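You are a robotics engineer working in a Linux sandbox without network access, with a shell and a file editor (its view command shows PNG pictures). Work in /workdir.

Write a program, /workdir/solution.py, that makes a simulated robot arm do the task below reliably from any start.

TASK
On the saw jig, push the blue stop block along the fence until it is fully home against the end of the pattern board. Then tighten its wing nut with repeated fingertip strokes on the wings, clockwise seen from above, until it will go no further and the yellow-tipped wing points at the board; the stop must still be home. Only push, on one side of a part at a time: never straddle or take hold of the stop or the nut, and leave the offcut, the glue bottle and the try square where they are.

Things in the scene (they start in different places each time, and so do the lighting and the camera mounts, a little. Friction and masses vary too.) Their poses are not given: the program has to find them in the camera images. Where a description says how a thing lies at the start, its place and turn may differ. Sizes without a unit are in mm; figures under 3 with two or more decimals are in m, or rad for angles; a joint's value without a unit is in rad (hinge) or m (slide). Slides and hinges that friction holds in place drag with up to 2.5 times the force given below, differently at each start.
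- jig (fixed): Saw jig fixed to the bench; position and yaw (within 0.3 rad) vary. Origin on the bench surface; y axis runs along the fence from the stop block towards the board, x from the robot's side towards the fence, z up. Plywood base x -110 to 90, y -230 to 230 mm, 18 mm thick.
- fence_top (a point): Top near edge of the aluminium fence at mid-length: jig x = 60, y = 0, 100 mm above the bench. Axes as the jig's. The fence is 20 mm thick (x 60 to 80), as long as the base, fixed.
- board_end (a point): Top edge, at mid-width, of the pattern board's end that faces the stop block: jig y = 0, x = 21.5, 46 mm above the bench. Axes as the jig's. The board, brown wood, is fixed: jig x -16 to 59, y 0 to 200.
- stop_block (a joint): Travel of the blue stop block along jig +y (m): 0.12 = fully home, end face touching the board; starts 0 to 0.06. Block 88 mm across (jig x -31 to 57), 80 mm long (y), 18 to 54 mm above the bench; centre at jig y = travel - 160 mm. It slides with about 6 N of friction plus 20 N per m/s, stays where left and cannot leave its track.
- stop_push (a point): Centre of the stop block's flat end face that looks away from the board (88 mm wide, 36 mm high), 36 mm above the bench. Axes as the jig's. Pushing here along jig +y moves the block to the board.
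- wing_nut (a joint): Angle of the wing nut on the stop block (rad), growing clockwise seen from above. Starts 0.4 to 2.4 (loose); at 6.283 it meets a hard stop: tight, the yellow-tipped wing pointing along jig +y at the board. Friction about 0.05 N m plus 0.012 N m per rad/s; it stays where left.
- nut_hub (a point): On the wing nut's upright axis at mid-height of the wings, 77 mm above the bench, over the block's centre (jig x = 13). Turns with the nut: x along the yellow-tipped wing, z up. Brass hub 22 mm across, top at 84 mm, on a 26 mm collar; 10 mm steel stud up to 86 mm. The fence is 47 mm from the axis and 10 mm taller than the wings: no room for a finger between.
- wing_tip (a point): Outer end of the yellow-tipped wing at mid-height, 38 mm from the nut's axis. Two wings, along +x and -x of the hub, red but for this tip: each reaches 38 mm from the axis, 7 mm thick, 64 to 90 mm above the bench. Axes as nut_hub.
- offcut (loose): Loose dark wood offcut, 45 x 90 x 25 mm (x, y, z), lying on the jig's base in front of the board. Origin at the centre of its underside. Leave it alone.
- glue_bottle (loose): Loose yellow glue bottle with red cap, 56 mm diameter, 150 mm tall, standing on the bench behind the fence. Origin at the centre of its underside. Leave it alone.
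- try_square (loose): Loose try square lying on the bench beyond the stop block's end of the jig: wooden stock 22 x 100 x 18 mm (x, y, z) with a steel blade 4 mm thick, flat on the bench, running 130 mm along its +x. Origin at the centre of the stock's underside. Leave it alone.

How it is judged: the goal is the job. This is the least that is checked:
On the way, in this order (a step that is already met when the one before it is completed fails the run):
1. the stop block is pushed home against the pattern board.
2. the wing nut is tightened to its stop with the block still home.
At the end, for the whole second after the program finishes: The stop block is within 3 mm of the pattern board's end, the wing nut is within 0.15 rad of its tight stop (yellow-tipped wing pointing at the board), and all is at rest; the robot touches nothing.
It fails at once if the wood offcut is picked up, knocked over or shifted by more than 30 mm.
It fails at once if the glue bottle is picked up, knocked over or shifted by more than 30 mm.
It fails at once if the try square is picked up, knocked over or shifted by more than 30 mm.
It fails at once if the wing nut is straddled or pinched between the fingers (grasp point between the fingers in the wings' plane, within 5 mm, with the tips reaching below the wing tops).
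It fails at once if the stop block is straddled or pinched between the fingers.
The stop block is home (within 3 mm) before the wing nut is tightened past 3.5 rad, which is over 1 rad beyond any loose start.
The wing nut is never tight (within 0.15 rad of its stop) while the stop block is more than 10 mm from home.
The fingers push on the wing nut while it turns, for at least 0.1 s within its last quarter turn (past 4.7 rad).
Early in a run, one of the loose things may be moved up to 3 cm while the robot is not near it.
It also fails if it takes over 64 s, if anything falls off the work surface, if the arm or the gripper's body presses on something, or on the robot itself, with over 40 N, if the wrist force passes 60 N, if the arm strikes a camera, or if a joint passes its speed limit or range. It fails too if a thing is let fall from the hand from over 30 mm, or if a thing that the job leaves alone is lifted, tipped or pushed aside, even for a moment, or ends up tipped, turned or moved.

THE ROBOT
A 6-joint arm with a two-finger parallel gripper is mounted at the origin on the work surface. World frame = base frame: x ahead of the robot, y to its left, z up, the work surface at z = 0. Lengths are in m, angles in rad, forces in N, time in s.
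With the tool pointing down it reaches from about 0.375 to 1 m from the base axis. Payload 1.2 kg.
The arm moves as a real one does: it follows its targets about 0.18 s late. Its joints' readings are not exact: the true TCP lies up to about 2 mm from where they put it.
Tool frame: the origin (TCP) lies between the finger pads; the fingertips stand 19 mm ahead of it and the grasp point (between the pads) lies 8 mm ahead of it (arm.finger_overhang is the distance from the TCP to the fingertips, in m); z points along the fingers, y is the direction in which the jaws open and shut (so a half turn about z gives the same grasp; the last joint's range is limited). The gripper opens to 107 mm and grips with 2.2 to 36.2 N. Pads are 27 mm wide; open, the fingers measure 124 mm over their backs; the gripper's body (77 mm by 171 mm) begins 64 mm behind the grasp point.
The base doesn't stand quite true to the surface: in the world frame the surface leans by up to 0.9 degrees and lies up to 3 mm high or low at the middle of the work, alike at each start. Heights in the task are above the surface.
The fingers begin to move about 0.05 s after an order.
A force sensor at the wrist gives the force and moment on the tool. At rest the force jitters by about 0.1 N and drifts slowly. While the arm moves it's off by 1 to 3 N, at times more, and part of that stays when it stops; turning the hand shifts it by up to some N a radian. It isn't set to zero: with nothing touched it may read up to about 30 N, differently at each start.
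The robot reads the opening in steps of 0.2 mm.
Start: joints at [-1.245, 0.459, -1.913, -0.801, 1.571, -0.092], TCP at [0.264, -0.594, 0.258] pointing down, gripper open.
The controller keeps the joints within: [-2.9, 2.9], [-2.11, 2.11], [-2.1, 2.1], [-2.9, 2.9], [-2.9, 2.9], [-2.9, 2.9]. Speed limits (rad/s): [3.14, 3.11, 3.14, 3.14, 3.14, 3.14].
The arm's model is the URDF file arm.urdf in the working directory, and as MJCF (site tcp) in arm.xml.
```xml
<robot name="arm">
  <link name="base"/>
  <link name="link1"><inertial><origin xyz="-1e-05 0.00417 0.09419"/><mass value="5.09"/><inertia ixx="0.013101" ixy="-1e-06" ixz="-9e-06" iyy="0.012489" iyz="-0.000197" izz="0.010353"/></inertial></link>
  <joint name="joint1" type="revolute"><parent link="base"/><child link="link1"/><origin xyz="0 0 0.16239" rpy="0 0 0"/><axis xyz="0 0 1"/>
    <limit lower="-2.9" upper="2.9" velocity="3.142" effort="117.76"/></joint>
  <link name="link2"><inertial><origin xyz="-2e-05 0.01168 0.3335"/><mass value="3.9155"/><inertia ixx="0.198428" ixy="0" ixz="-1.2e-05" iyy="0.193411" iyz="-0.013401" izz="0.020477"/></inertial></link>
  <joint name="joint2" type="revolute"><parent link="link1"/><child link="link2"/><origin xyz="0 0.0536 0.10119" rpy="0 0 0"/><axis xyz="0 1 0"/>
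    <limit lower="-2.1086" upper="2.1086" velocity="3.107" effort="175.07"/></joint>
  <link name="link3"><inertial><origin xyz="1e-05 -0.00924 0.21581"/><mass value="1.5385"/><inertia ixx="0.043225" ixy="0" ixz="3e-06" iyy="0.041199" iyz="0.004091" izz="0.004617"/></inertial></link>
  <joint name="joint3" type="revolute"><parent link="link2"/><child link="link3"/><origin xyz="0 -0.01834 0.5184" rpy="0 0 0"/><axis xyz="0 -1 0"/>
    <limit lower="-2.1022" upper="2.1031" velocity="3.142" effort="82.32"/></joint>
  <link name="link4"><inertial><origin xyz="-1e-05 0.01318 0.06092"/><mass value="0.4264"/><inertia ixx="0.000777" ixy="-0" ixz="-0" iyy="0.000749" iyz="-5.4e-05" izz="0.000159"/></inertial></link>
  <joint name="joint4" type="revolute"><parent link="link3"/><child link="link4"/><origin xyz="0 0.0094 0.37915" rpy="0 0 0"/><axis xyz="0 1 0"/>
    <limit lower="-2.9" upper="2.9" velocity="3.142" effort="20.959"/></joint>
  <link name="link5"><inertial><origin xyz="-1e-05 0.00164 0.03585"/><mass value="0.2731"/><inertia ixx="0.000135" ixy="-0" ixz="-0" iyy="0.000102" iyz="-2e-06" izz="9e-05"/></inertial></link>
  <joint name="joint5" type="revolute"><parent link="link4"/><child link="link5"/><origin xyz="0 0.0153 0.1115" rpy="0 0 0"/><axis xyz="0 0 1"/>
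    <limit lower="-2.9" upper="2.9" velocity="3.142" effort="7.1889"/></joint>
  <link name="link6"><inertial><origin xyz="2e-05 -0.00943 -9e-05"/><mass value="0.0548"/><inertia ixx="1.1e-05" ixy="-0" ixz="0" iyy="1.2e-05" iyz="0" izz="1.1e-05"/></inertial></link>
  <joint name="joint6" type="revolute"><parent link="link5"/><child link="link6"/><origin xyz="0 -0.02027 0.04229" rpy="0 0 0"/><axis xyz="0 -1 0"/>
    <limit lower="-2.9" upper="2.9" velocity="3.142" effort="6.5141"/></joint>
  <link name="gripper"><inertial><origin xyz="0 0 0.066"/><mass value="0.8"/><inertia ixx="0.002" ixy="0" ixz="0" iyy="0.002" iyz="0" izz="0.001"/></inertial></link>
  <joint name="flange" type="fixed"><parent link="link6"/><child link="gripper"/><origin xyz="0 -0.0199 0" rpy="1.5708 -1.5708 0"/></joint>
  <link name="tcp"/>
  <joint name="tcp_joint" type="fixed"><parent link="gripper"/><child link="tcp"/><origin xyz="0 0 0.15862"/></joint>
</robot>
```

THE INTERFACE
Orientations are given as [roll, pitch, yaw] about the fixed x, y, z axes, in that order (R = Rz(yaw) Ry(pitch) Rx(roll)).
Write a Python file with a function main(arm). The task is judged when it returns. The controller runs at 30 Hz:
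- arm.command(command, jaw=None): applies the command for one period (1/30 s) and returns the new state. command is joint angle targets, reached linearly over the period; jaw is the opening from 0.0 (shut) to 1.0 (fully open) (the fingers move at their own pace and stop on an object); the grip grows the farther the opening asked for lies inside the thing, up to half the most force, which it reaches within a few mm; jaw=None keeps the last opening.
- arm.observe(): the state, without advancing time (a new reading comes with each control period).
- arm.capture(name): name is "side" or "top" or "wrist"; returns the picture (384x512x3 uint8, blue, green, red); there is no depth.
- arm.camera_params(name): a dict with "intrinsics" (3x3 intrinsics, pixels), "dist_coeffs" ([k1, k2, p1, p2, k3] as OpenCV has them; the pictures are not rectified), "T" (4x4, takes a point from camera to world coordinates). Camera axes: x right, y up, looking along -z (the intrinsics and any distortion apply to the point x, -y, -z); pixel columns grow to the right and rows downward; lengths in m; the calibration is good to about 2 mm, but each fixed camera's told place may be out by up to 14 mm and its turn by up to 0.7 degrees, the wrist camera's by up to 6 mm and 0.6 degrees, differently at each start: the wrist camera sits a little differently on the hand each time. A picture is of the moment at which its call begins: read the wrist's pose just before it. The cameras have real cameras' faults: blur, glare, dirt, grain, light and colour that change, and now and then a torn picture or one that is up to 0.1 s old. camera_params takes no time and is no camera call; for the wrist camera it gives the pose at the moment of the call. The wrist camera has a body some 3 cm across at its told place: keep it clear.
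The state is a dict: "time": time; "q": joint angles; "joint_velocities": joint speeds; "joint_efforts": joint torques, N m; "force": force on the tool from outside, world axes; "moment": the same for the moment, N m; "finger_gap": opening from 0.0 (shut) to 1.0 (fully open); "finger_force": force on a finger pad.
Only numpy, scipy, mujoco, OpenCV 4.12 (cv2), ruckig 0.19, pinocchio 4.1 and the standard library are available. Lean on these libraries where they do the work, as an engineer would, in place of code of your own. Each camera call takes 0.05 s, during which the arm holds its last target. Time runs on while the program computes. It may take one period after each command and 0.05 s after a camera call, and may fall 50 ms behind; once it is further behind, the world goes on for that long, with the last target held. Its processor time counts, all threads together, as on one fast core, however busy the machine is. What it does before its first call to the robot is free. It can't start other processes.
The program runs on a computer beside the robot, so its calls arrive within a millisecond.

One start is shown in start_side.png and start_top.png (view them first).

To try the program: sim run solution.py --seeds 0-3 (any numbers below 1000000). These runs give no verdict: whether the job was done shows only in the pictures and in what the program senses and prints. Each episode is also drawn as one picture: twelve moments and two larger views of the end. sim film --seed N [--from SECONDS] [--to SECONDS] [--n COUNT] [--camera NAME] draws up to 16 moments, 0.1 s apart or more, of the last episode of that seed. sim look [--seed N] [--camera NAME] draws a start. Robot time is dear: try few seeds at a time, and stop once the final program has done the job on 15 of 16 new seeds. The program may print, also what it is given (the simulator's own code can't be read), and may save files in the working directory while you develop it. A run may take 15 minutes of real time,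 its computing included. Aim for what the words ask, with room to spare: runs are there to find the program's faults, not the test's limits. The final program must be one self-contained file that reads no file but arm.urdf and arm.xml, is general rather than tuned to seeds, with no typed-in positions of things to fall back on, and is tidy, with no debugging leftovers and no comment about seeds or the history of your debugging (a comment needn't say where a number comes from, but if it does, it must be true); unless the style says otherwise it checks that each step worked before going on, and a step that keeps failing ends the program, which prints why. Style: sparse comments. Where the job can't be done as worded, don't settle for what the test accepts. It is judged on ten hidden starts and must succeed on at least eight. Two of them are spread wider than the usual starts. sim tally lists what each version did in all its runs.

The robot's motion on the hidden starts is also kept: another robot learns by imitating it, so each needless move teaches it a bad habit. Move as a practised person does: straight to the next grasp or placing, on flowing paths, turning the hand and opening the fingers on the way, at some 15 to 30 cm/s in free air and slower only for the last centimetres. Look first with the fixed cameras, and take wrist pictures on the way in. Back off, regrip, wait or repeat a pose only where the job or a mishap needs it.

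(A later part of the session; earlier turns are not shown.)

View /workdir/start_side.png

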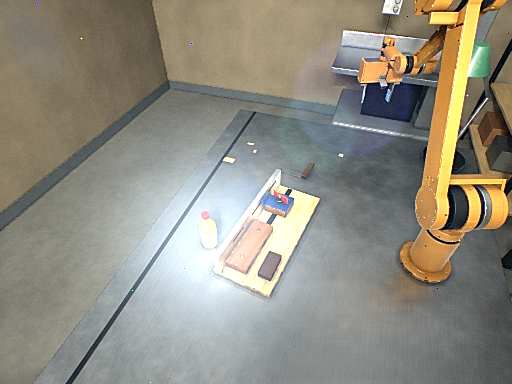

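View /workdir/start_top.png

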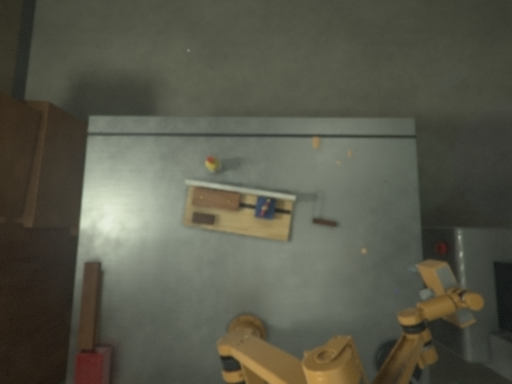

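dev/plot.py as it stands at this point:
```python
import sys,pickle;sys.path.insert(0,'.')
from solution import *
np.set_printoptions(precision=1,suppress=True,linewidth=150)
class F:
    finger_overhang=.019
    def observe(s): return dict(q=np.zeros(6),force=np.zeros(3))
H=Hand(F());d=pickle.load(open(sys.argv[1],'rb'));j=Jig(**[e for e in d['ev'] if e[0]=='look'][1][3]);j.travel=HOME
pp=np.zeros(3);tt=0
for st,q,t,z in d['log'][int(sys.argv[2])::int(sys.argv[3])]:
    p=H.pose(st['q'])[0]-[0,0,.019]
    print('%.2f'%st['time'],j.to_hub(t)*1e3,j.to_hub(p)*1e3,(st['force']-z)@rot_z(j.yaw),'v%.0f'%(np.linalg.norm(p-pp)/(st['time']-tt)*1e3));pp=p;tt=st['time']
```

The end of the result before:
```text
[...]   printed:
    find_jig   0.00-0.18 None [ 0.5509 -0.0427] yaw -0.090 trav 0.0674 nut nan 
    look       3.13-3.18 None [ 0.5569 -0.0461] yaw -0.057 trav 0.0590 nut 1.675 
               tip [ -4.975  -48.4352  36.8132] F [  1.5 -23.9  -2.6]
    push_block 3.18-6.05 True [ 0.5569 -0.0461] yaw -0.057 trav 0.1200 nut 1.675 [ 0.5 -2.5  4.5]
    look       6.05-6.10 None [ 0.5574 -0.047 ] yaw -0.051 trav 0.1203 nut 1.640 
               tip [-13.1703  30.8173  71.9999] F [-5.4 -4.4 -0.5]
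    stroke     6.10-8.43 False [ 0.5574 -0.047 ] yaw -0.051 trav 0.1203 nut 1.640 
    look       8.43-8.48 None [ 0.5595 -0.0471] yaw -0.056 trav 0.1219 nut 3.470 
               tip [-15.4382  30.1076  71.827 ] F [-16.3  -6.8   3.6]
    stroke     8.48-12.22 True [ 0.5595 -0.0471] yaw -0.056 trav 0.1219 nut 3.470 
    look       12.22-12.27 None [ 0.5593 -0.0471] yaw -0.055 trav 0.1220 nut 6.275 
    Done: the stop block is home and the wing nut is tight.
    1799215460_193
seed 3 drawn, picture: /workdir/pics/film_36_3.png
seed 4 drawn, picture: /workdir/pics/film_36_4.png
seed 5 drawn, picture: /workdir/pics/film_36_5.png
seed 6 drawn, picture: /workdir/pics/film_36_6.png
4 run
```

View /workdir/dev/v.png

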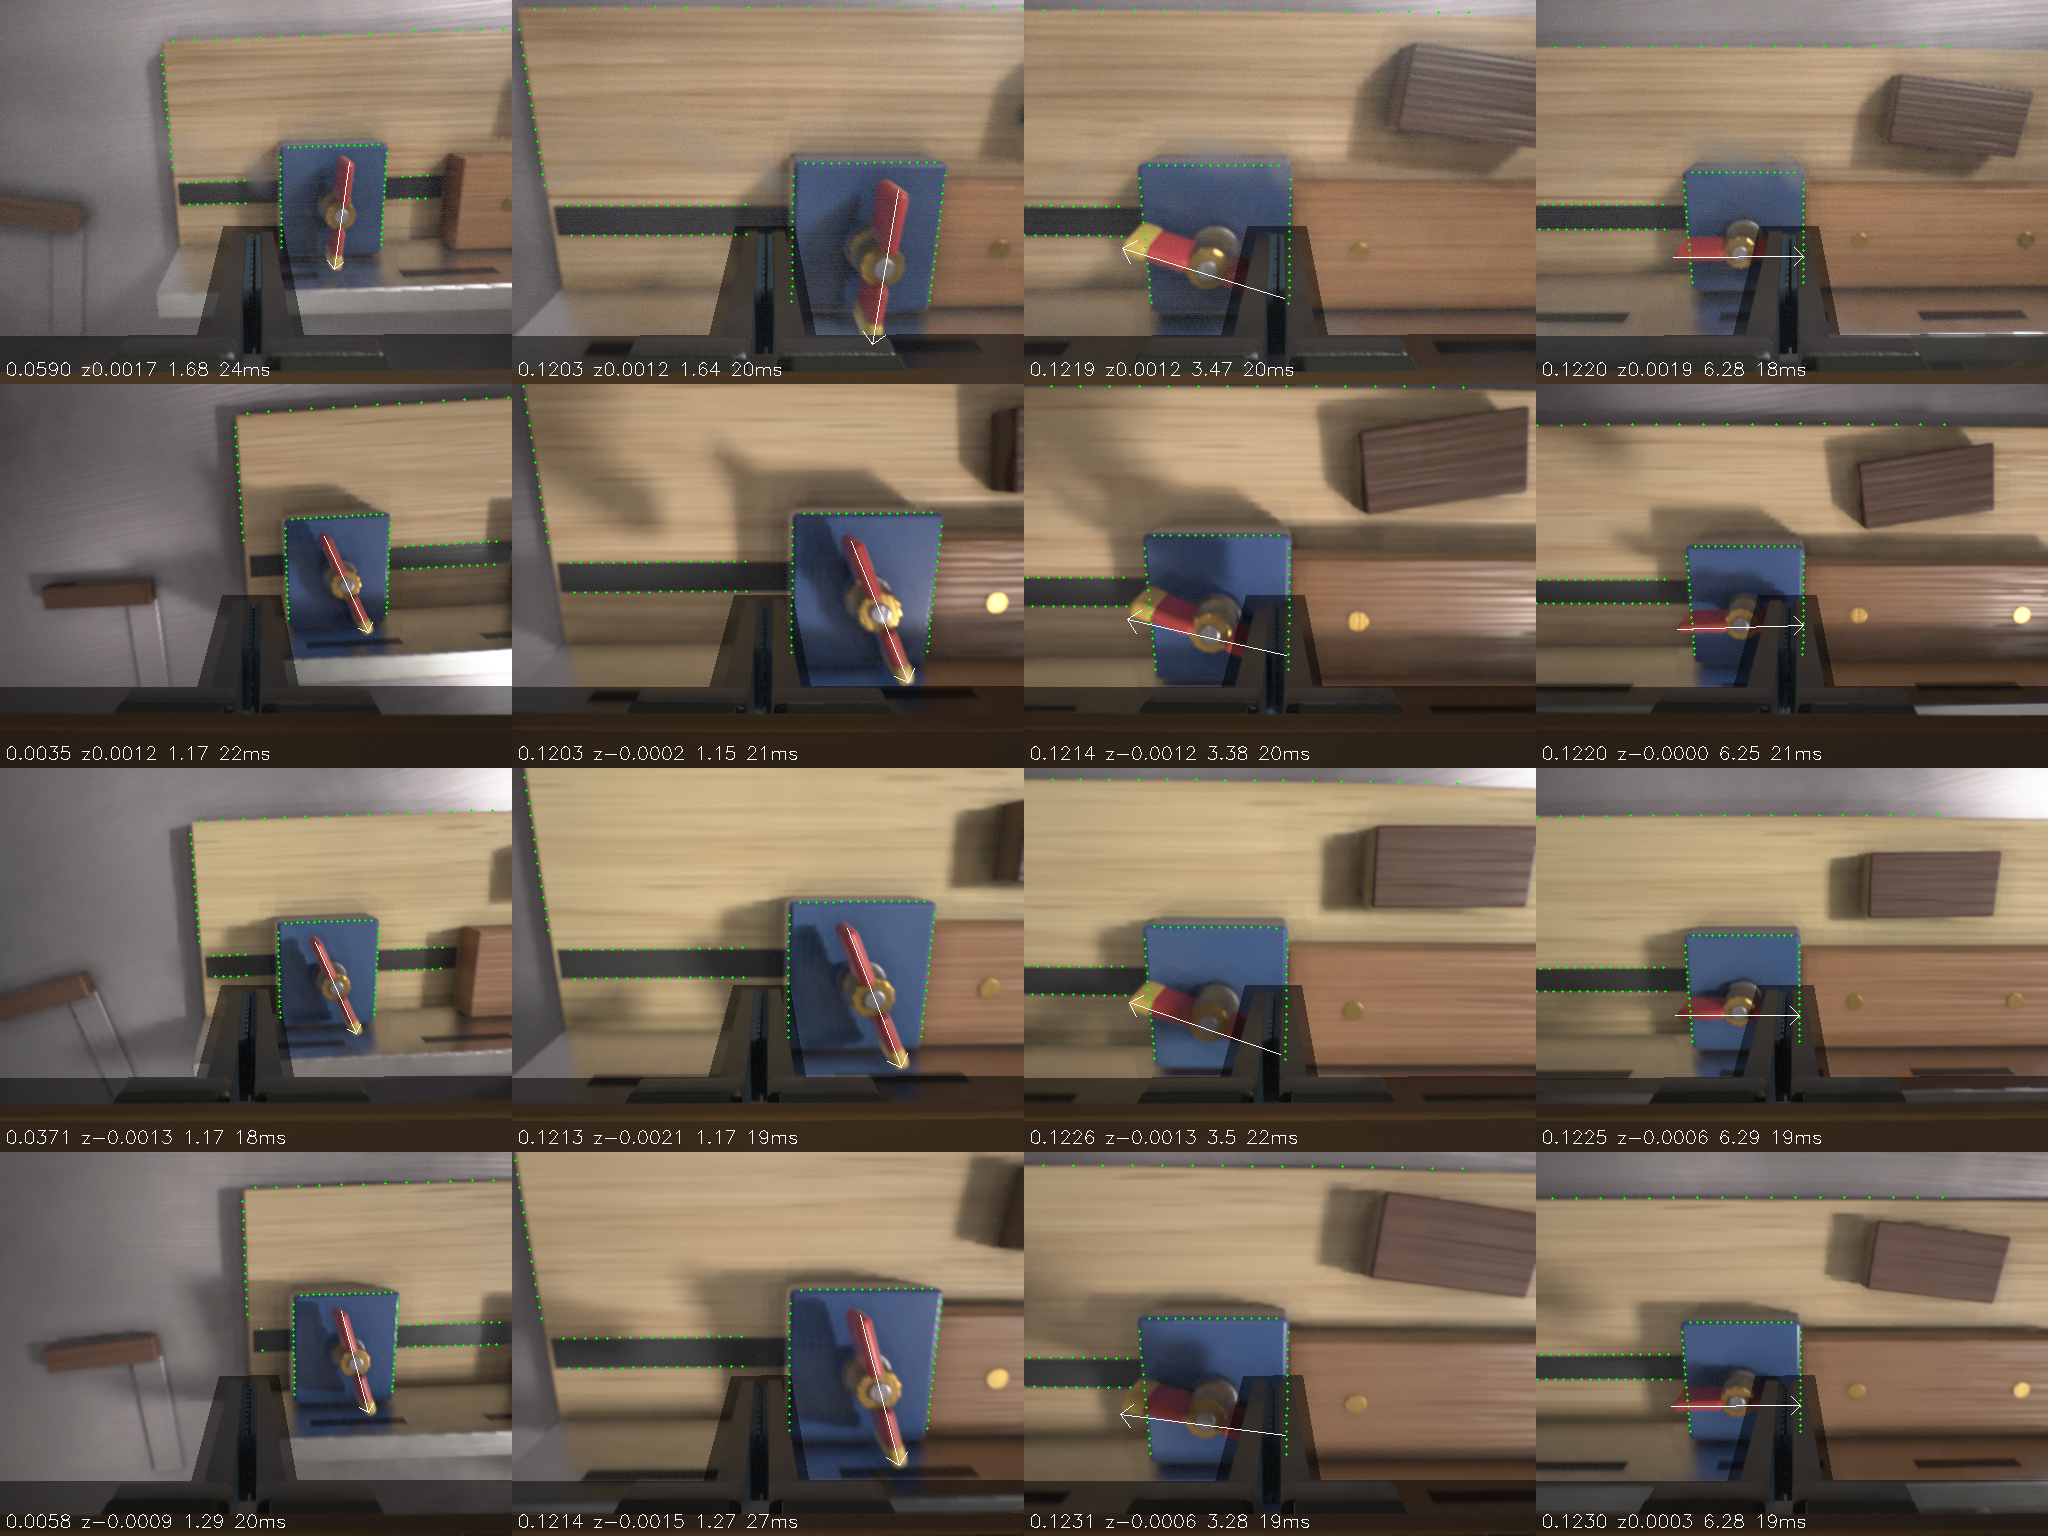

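```bash
cd /workdir; cat > dev/h.py <<'E'
import sys,pickle,time,glob;sys.path.insert(0,'.')
import numpy as np,cv2
src=open('solution.py').read()
np.set_printoptions(precision=1,suppress=True,linewidth=150)
class F:
    finger_overhang=.019
    def observe(s): return dict(q=np.zeros(6),force=np.zeros(3))
for half,end in (('0.039','-0.23,'),('0.038','-0.23,'),('0.0385','-0.231,')):
  S=type(sys)('S');sys.modules['S']=S;exec(src.replace('0.039,',half+',').replace('-0.23,',end),S.__dict__);H=S.Hand(F());out=[]
  for f in sorted(glob.glob('dev/r_*')):
    d=pickle.load(open(f,'rb'));k=None;tr=[]
    for i,p in enumerate([p for p in d['pics'] if p['n']=='wrist'][1:]):
        P=S.Picture(p['p'],p['im']);tcp,R=H.pose(p['q']);P.eye=P.eye+R@p['ce'];P.hide_hand(tcp,R)
        g=S.Jig(**p['guess']) if k is None else S.replace(k,travel=.12,origin=k.origin*[1,1,0])
        k=S.fit_edges(P,g);tr.append(k.travel*1e3)
        if i==2:
            c=P.project(k.from_hub([0,-.01,.08])).astype(int);sl=np.s_[c[1]-50:c[1]+50,c[0]-70:c[0]+70]
            v=np.nan_to_num(np.dstack([0*P.red,(P.yellow-.06)/.06,P.red/.15]).clip(0,1))*255
            out.append(cv2.resize(np.vstack([p['im'][sl],v[sl].astype(np.uint8)]),None,fx=3.5,fy=3.5))
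    print(half,end,np.array(tr))
cv2.imwrite('dev/v.png',np.hstack(out))
E
python3 dev/h.py; python3 dev/plot.py dev/r_*_704.pkl 150 2
```

View /workdir/dev/v.png

```text
0.039 -0.23, [ 59.  120.3 121.9 121.9]
0.039 -0.23, [  3.5 120.3 121.4 121.9]
0.039 -0.23, [ 37.1 121.3 122.4 122.4]
0.039 -0.23, [  5.8 121.4 123.1 122.9]
0.038 -0.23, [ 58.7 119.7 120.7 120.6]
0.038 -0.23, [  2.7 116.8 117.5 119.1]
0.038 -0.23, [ 36.9 117.7 119.3 118.3]
0.038 -0.23, [  4.7 117.9 119.3 119.7]
0.0385 -0.231, [ 57.6 118.8 120.2 120.3]
0.0385 -0.231, [  2.  117.7 119.  119.6]
0.0385 -0.231, [ 35.9 118.5 120.  119.9]
0.0385 -0.231, [  4.3 118.8 120.6 120.6]
5.34 [  3.8 -48.6  37. ] [  4.9 -64.6  36.8] [  2.1 -11.7  -0.7] v88
5.41 [  3.9 -47.   37. ] [  5.  -58.7  36.7] [  2.9 -11.1  -0.9] v89
5.47 [  3.9 -45.3  37. ] [  5.1 -54.5  36.7] [  2.8 -10.6  -1.9] v63
5.54 [  3.9 -43.6  37. ] [  5.2 -51.6  36.6] [  3.7 -10.8  -1.9] v44
5.61 [  3.9 -42.   37. ] [  5.2 -49.4  36.6] [  4.  -10.7  -1.2] v33
5.67 [  3.9 -40.3  37. ] [  5.3 -47.5  36.6] [  4.8 -10.9  -0.9] v28
5.74 [  4.  -38.6  37. ] [  5.3 -46.8  36.6] [  4.7 -17.4   0.5] v11
5.81 [  4. -37.  37.] [  5.3 -46.7  36.7] [  4.  -23.6   0.2] v1
5.88 [  4.1 -38.4  37.4] [  5.3 -46.7  36.7] [  3.5 -28.4   0.5] v1
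5.94 [  4.4 -42.6  38.4] [  5.3 -46.6  36.8] [  2.8 -30.1  -0.8] v1
6.01 [  4.8 -47.6  39.7] [  5.3 -46.7  36.8] [  0.5 -25.3  -5.5] v1
6.08 [  5.1 -51.5  41.4] [  5.3 -46.8  36.8] [ -0.4 -14.3 -10.6] v2
6.14 [  5.2 -52.7  45.1] [  4.9 -46.9  37.9] [ 1.  -1.8 -1. ] v18
6.21 [  5.2 -52.7  51.5] [  4.3 -48.4  40.4] [ 0.1 -0.6  0.7] v45
6.28 [  5.2 -52.7  60.8] [  4.4 -50.1  43.8] [ 0.4  0.1 -0.2] v57
6.34 [  5.2 -52.7  72.4] [  4.6 -51.   49.4] [ 0.2  0.  -0.2] v84
6.41 [  5.2 -52.7  84.1] [  4.7 -51.5  57.4] [ 1.3  0.6 -0.3] v121
6.47 [  5.2 -52.7  95.7] [  5.  -51.8  67.5] [ 0.2 -0.4  0.3] v152
6.54 [  5.2 -52.7 105.3] [  5.3 -52.1  78.7] [0.1 0.1 0.1] v168
6.61 [  5.2 -52.7 112. ] [  5.6 -52.2  89.9] [0.8 0.2 1.3] v169
6.72 [  4.5 -51.9 117.7] [  5.8 -52.5 105.4] [ 0.1  0.1 -0.5] v133
6.79 [  2.6 -49.8 120.3] [  5.6 -52.5 110.6] [ 0.  -0.  -0.9] v78
6.86 [ -0.8 -45.9 120.2] [  4.9 -52.1 114.6] [-0.2 -0.  -0.9] v61
6.92 [ -5.9 -40.1 117.4] [  3.4 -50.6 117.3] [ 0.3 -0.5 -0.6] v52
6.99 [-11.1 -34.3 113.6] [  0.2 -47.3 118.3] [ 0.6 -0.8 -0.7] v70
7.06 [-14.2 -30.7 108.2] [ -3.9 -42.6 117.1] [ 0.2 -0.4 -0.2] v96
7.12 [-15.7 -29.1 100.9] [ -8.2 -37.5 114.3] [-0.   0.  -1.4] v108
7.19 [-15.8 -29.   93.3] [-11.5 -33.5 110.4] [-0.7 -0.1 -0.4] v98
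7.26 [-15.8 -29.   86. ] [-13.4 -30.9 104.7] [-0.4 -0.  -0.7] v99
7.33 [-15.8 -29.   78.9] [-14.5 -29.7  97.6] [-0.3 -0.5 -0.4] v109
7.39 [-16.1 -28.8  74.1] [-15.1 -29.3  90. ] [-0.5 -0.2 -0.9] v114
7.46 [-18.2 -27.9  72.1] [-15.6 -29.2  82.9] [-0.5 -0.1 -0.9] v107
7.53 [-21.5 -26.4  72. ] [-16.5 -28.9  77.3] [ 0.4 -0.4 -1.4] v85
7.59 [-24.3 -24.7  72. ] [-18.3 -28.2  73.9] [-0.3 -0.5 -1. ] v58
7.66 [-27.  -22.9  72. ] [-20.8 -27.1  72.5] [-0.4 -0.5 -0.9] v46
7.72 [-30.4 -20.   72. ] [-23.3 -25.5  71.9] [-0.4 -0.7 -0.7] v46
7.79 [-33.9 -16.   72. ] [-25.9 -23.6  71.8] [-0.4 -0.7 -0.8] v49
7.86 [-36.7 -11.5  72. ] [-28.9 -21.   72. ] [-0.6 -0.8 -0.6] v60
7.92 [-38.7  -6.7  72. ] [-31.4 -18.1  72. ] [ 2.  -3.6 -0.4] v56
7.99 [-39.7  -1.5  72. ] [-33.9 -14.2  72.1] [ 2.  -3.6 -0.9] v70
8.06 [-39.8   3.8  72. ] [-36.2  -9.6  72.2] [ 2.8 -4.3 -0.8] v77
8.12 [-38.8   9.   72. ] [-37.4  -5.   72.2] [ 3.5 -6.7 -0.6] v72
8.19 [-36.9  13.9  72. ] [-38.1  -0.   72.2] [ 2.  -7.1 -0.9] v75
8.26 [-34.1  18.4  72. ] [-38.3   5.   72.5] [ 0.  -5.9 -1.4] v76
8.32 [-30.7  22.4  72. ] [-37.3  10.   72.8] [-0.  -6.5 -1.4] v76
8.39 [-26.7  25.8  72. ] [-35.4  14.6  72.9] [-1.3 -6.8 -0.5] v75
8.46 [-22.2  28.7  72. ] [-32.9  18.8  72.9] [-1.8 -5.8 -0.6] v75
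8.53 [-17.5  30.9  72. ] [-29.6  22.6  72.9] [-2.  -5.6 -0.8] v75
8.59 [-12.4  32.6  72. ] [-25.8  25.9  72.9] [-2.8 -4.9 -0.6] v75
8.66 [-7.4 33.7 72. ] [-21.6  28.7  72.9] [-3.5 -3.9 -0.6] v76
8.72 [-4.5 34.1 72. ] [-17.   30.9  72.9] [-3.5 -3.7 -0.9] v76
8.79 [-3.9 34.2 73. ] [-13.   32.2  72.9] [-6.9 -5.  -0.6] v63
8.86 [-3.9 34.2 77.1] [-10.4  33.   72.8] [-6.8 -4.4 -0.7] v42
8.93 [-3.9 34.2 82.6] [-8.6 33.8 73.3] [-6.2 -2.5 -4.2] v30
8.99 [-3.9 34.2 90.6] [-7.7 34.6 75.3] [-5.2 -0.1 -5.8] v33
9.06 [ -3.9  34.2 100.8] [-7.3 35.1 79.4] [-5.1  1.4 -6.2] v63
9.12 [ -3.9  34.2 109. ] [-7.1 35.3 86.1] [-4.5  0.7 -5.7] v101
9.24 [ -3.8  33.9 115.2] [ -4.3  35.1 101.4] [ 2.5 -0.9  2.5] v133
9.31 [ -2.8  32.  119.8] [ -3.6  35.  108.2] [ 2.1 -1.4  2.7] v103
9.38 [ -0.9  28.2 121.8] [ -3.4  34.4 113.3] [ 2.  -0.6  2.3] v77
9.44 [  2.3  21.8 121.1] [ -2.7  32.7 117.2] [ 2.  -0.7  2.4] v65
9.51 [  6.8  12.8 119.3] [ -1.   29.4 119.7] [ 2.7 -0.8  2.7] v67
9.57 [ 12.1   2.2 117.2] [  1.8  24.  120.6] [ 2.2 -0.8  3. ] v93
9.64 [ 17.3  -7.9 115.2] [  5.7  16.3 120.1] [ 2.  -0.1  2.5] v130
9.71 [ 21.2 -15.7 113.1] [ 10.3   7.  118.5] [ 2.  -1.1  2.4] v157
9.78 [ 23.6 -20.5 109.2] [ 14.8  -2.5 116.2] [ 2.4 -1.   2.7] v162
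9.84 [ 24.9 -23.2 103.3] [ 18.7 -10.7 113.5] [ 2.6 -1.7  2.5] v142
9.91 [ 25.2 -23.7  95.6] [ 21.4 -16.8 110.1] [ 2.8 -1.5  3.3] v112
9.97 [ 25.2 -23.7  88.3] [ 23.3 -20.6 105. ] [ 2.7 -1.5  2. ] v98
10.04 [ 25.2 -23.7  81. ] [ 24.3 -22.4  98.7] [ 2.6 -0.7  2.1] v100
10.11 [ 25.2 -23.7  75.2] [ 24.8 -23.   91.8] [ 2.4 -0.7  2. ] v105
10.18 [ 23.7 -24.4  72.5] [ 25.2 -23.2  84.9] [ 2.3 -1.   2.1] v103
10.24 [ 20.6 -26.   72. ] [ 24.9 -23.4  79. ] [ 3.2 -1.6  1.9] v89
10.31 [ 17.2 -27.3  72. ] [ 23.4 -24.   74.9] [ 2.2 -1.4  1.9] v65
10.38 [ 12.2 -28.7  72. ] [ 21.1 -25.   72.9] [ 2.6 -0.7  2.1] v49
10.44 [  7.  -29.6  72. ] [ 17.9 -26.4  71.9] [ 2.1 -1.2  1.6] v54
10.51 [  1.7 -29.8  72. ] [ 13.8 -27.7  71.7] [ 2.5 -0.9  2.4] v64
10.57 [ -3.6 -29.6  72. ] [ 10.1 -28.4  71.7] [8.8 1.9 3.1] v57
10.64 [ -8.8 -28.7  72. ] [  6.6 -29.   71.9] [9.5 0.4 1.2] v53
10.71 [-13.9 -27.2  72. ] [  1.6 -29.3  72.1] [ 9.8 -0.8  2. ] v75
10.78 [-18.8 -25.1  72. ] [ -3.7 -29.1  72.2] [ 8.2 -1.6  1.5] v80
10.84 [-23.4 -22.5  72. ] [ -9.1 -28.4  72.3] [ 7.8 -2.2  1.7] v81
10.91 [-27.6 -19.2  72. ] [-14.2 -27.   72.3] [ 7.  -3.2  2.4] v80
10.97 [-31.3 -15.4  72. ] [-19.2 -24.7  72.3] [ 6.8 -3.5  2.1] v82
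11.04 [-34.3 -11.   72. ] [-24.4 -21.7  72.4] [ 4.6 -4.1  2.5] v90
11.11 [-36.6  -6.2  72. ] [-28.5 -18.   72.3] [ 4.8 -4.3  2.3] v83
11.18 [-37.9  -1.1  72. ] [-31.8 -13.8  72.2] [ 5.1 -4.3  1.9] v81
11.24 [-38.2   4.2  72. ] [-34.3  -9.1  72.1] [ 5.2 -4.7  2.3] v80
11.31 [-37.5   9.4  72. ] [-35.6  -4.5  72. ] [ 6.5 -7.6  1.5] v71
11.38 [-35.8  14.5  72. ] [-36.6   0.4  72.1] [ 5.2 -7.5  2.3] v76
11.44 [-33.2  19.1  72. ] [-37.1   5.5  72.3] [ 3.3 -7.3  1.2] v77
11.51 [-29.9  23.3  72. ] [-36.5  10.6  72.6] [ 2.6 -7.1  1.4] v77
11.57 [-26.   26.8  72. ] [-34.8  15.3  72.8] [ 1.5 -6.7  2.1] v76
11.64 [-21.6  29.8  72. ] [-32.4  19.7  72.8] [ 1.2 -6.9  2. ] v76
11.71 [-16.9  32.3  72. ] [-29.3  23.7  72.8] [ 0.2 -5.6  2.5] v76
11.78 [-12.9  33.3  72. ] [-25.5  27.2  72.8] [-0.4 -5.8  2.1] v76
11.84 [-11.   33.6  72. ] [-21.5  30.   72.7] [-0.4 -4.5  1.9] v73
11.91 [-9.4 33.8 72. ] [-17.7  31.9  72.5] [-0.2 -4.5  2.8] v64
11.97 [-7.8 34.  72. ] [-14.6  33.   72.3] [-1.1 -3.5  2.3] v50
12.04 [-6.1 34.2 72. ] [-14.2  33.1  72.4] [-9.6 -6.5  1.5] v6
12.11 [-4.5 34.4 72. ] [-14.   33.1  72.5] [-14.1  -7.5   1.1] v4
12.18 [-4.2 34.5 72.1] [-13.8  33.2  72.6] [-18.3  -8.3   0.8] v3
12.24 [-7.  34.3 72.8] [-13.7  33.2  72.6] [-21.   -8.9   1.7] v2
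12.31 [-12.   33.9  74.1] [-13.7  33.2  72.6] [-19.4  -8.9   2.4] v1
12.38 [-16.9  33.5  75.3] [-13.9  33.2  72.5] [-12.2  -7.7   4.1] v3
12.44 [-19.5  33.2  77.9] [-14.3  33.4  72.6] [-2.7 -5.3  0.4] v6
12.51 [-19.9  33.2  82.8] [-15.   34.2  73.8] [ 2.5 -0.8  1.7] v25
12.57 [-19.9  33.2  90.8] [-16.9  34.1  76.9] [ 2.6 -0.9  1.9] v53
12.64 [-19.9  33.2 101.8] [-18.3  34.   81.4] [ 2.8 -1.5  1.8] v71
12.71 [-19.9  33.2 113.7] [-19.1  33.8  88.2] [ 2.9 -0.3  1.6] v104
12.78 [-19.9  33.2 125.6] [-19.9  33.7  97.3] [ 2.7 -1.1  1.6] v137
12.84 [-19.9  33.2 136.2] [-20.   33.7 108.2] [ 2.1 -1.1  1.9] v162
12.91 [-19.9  33.2 143.9] [-19.8  33.7 119.6] [ 3.4 -0.7  2. ] v172
12.97 [-19.9  33.2 148.4] [-19.6  33.7 130.2] [ 2.9 -0.5  2.4] v159
13.04 [-19.9  33.2 150. ] [-19.5  33.6 138.8] [ 2.7 -1.2  2.9] v128
13.16 [-19.9  33.2 150. ] [-19.6  33.5 147. ] [ 2.5 -1.   2.3] v71
13.22 [-19.9  33.2 150. ] [-19.7  33.4 148.5] [ 2.4 -1.   2.4] v23
13.29 [-19.9  33.2 150. ] [-19.9  33.4 149. ] [ 2.4 -1.2  2.1] v7
```

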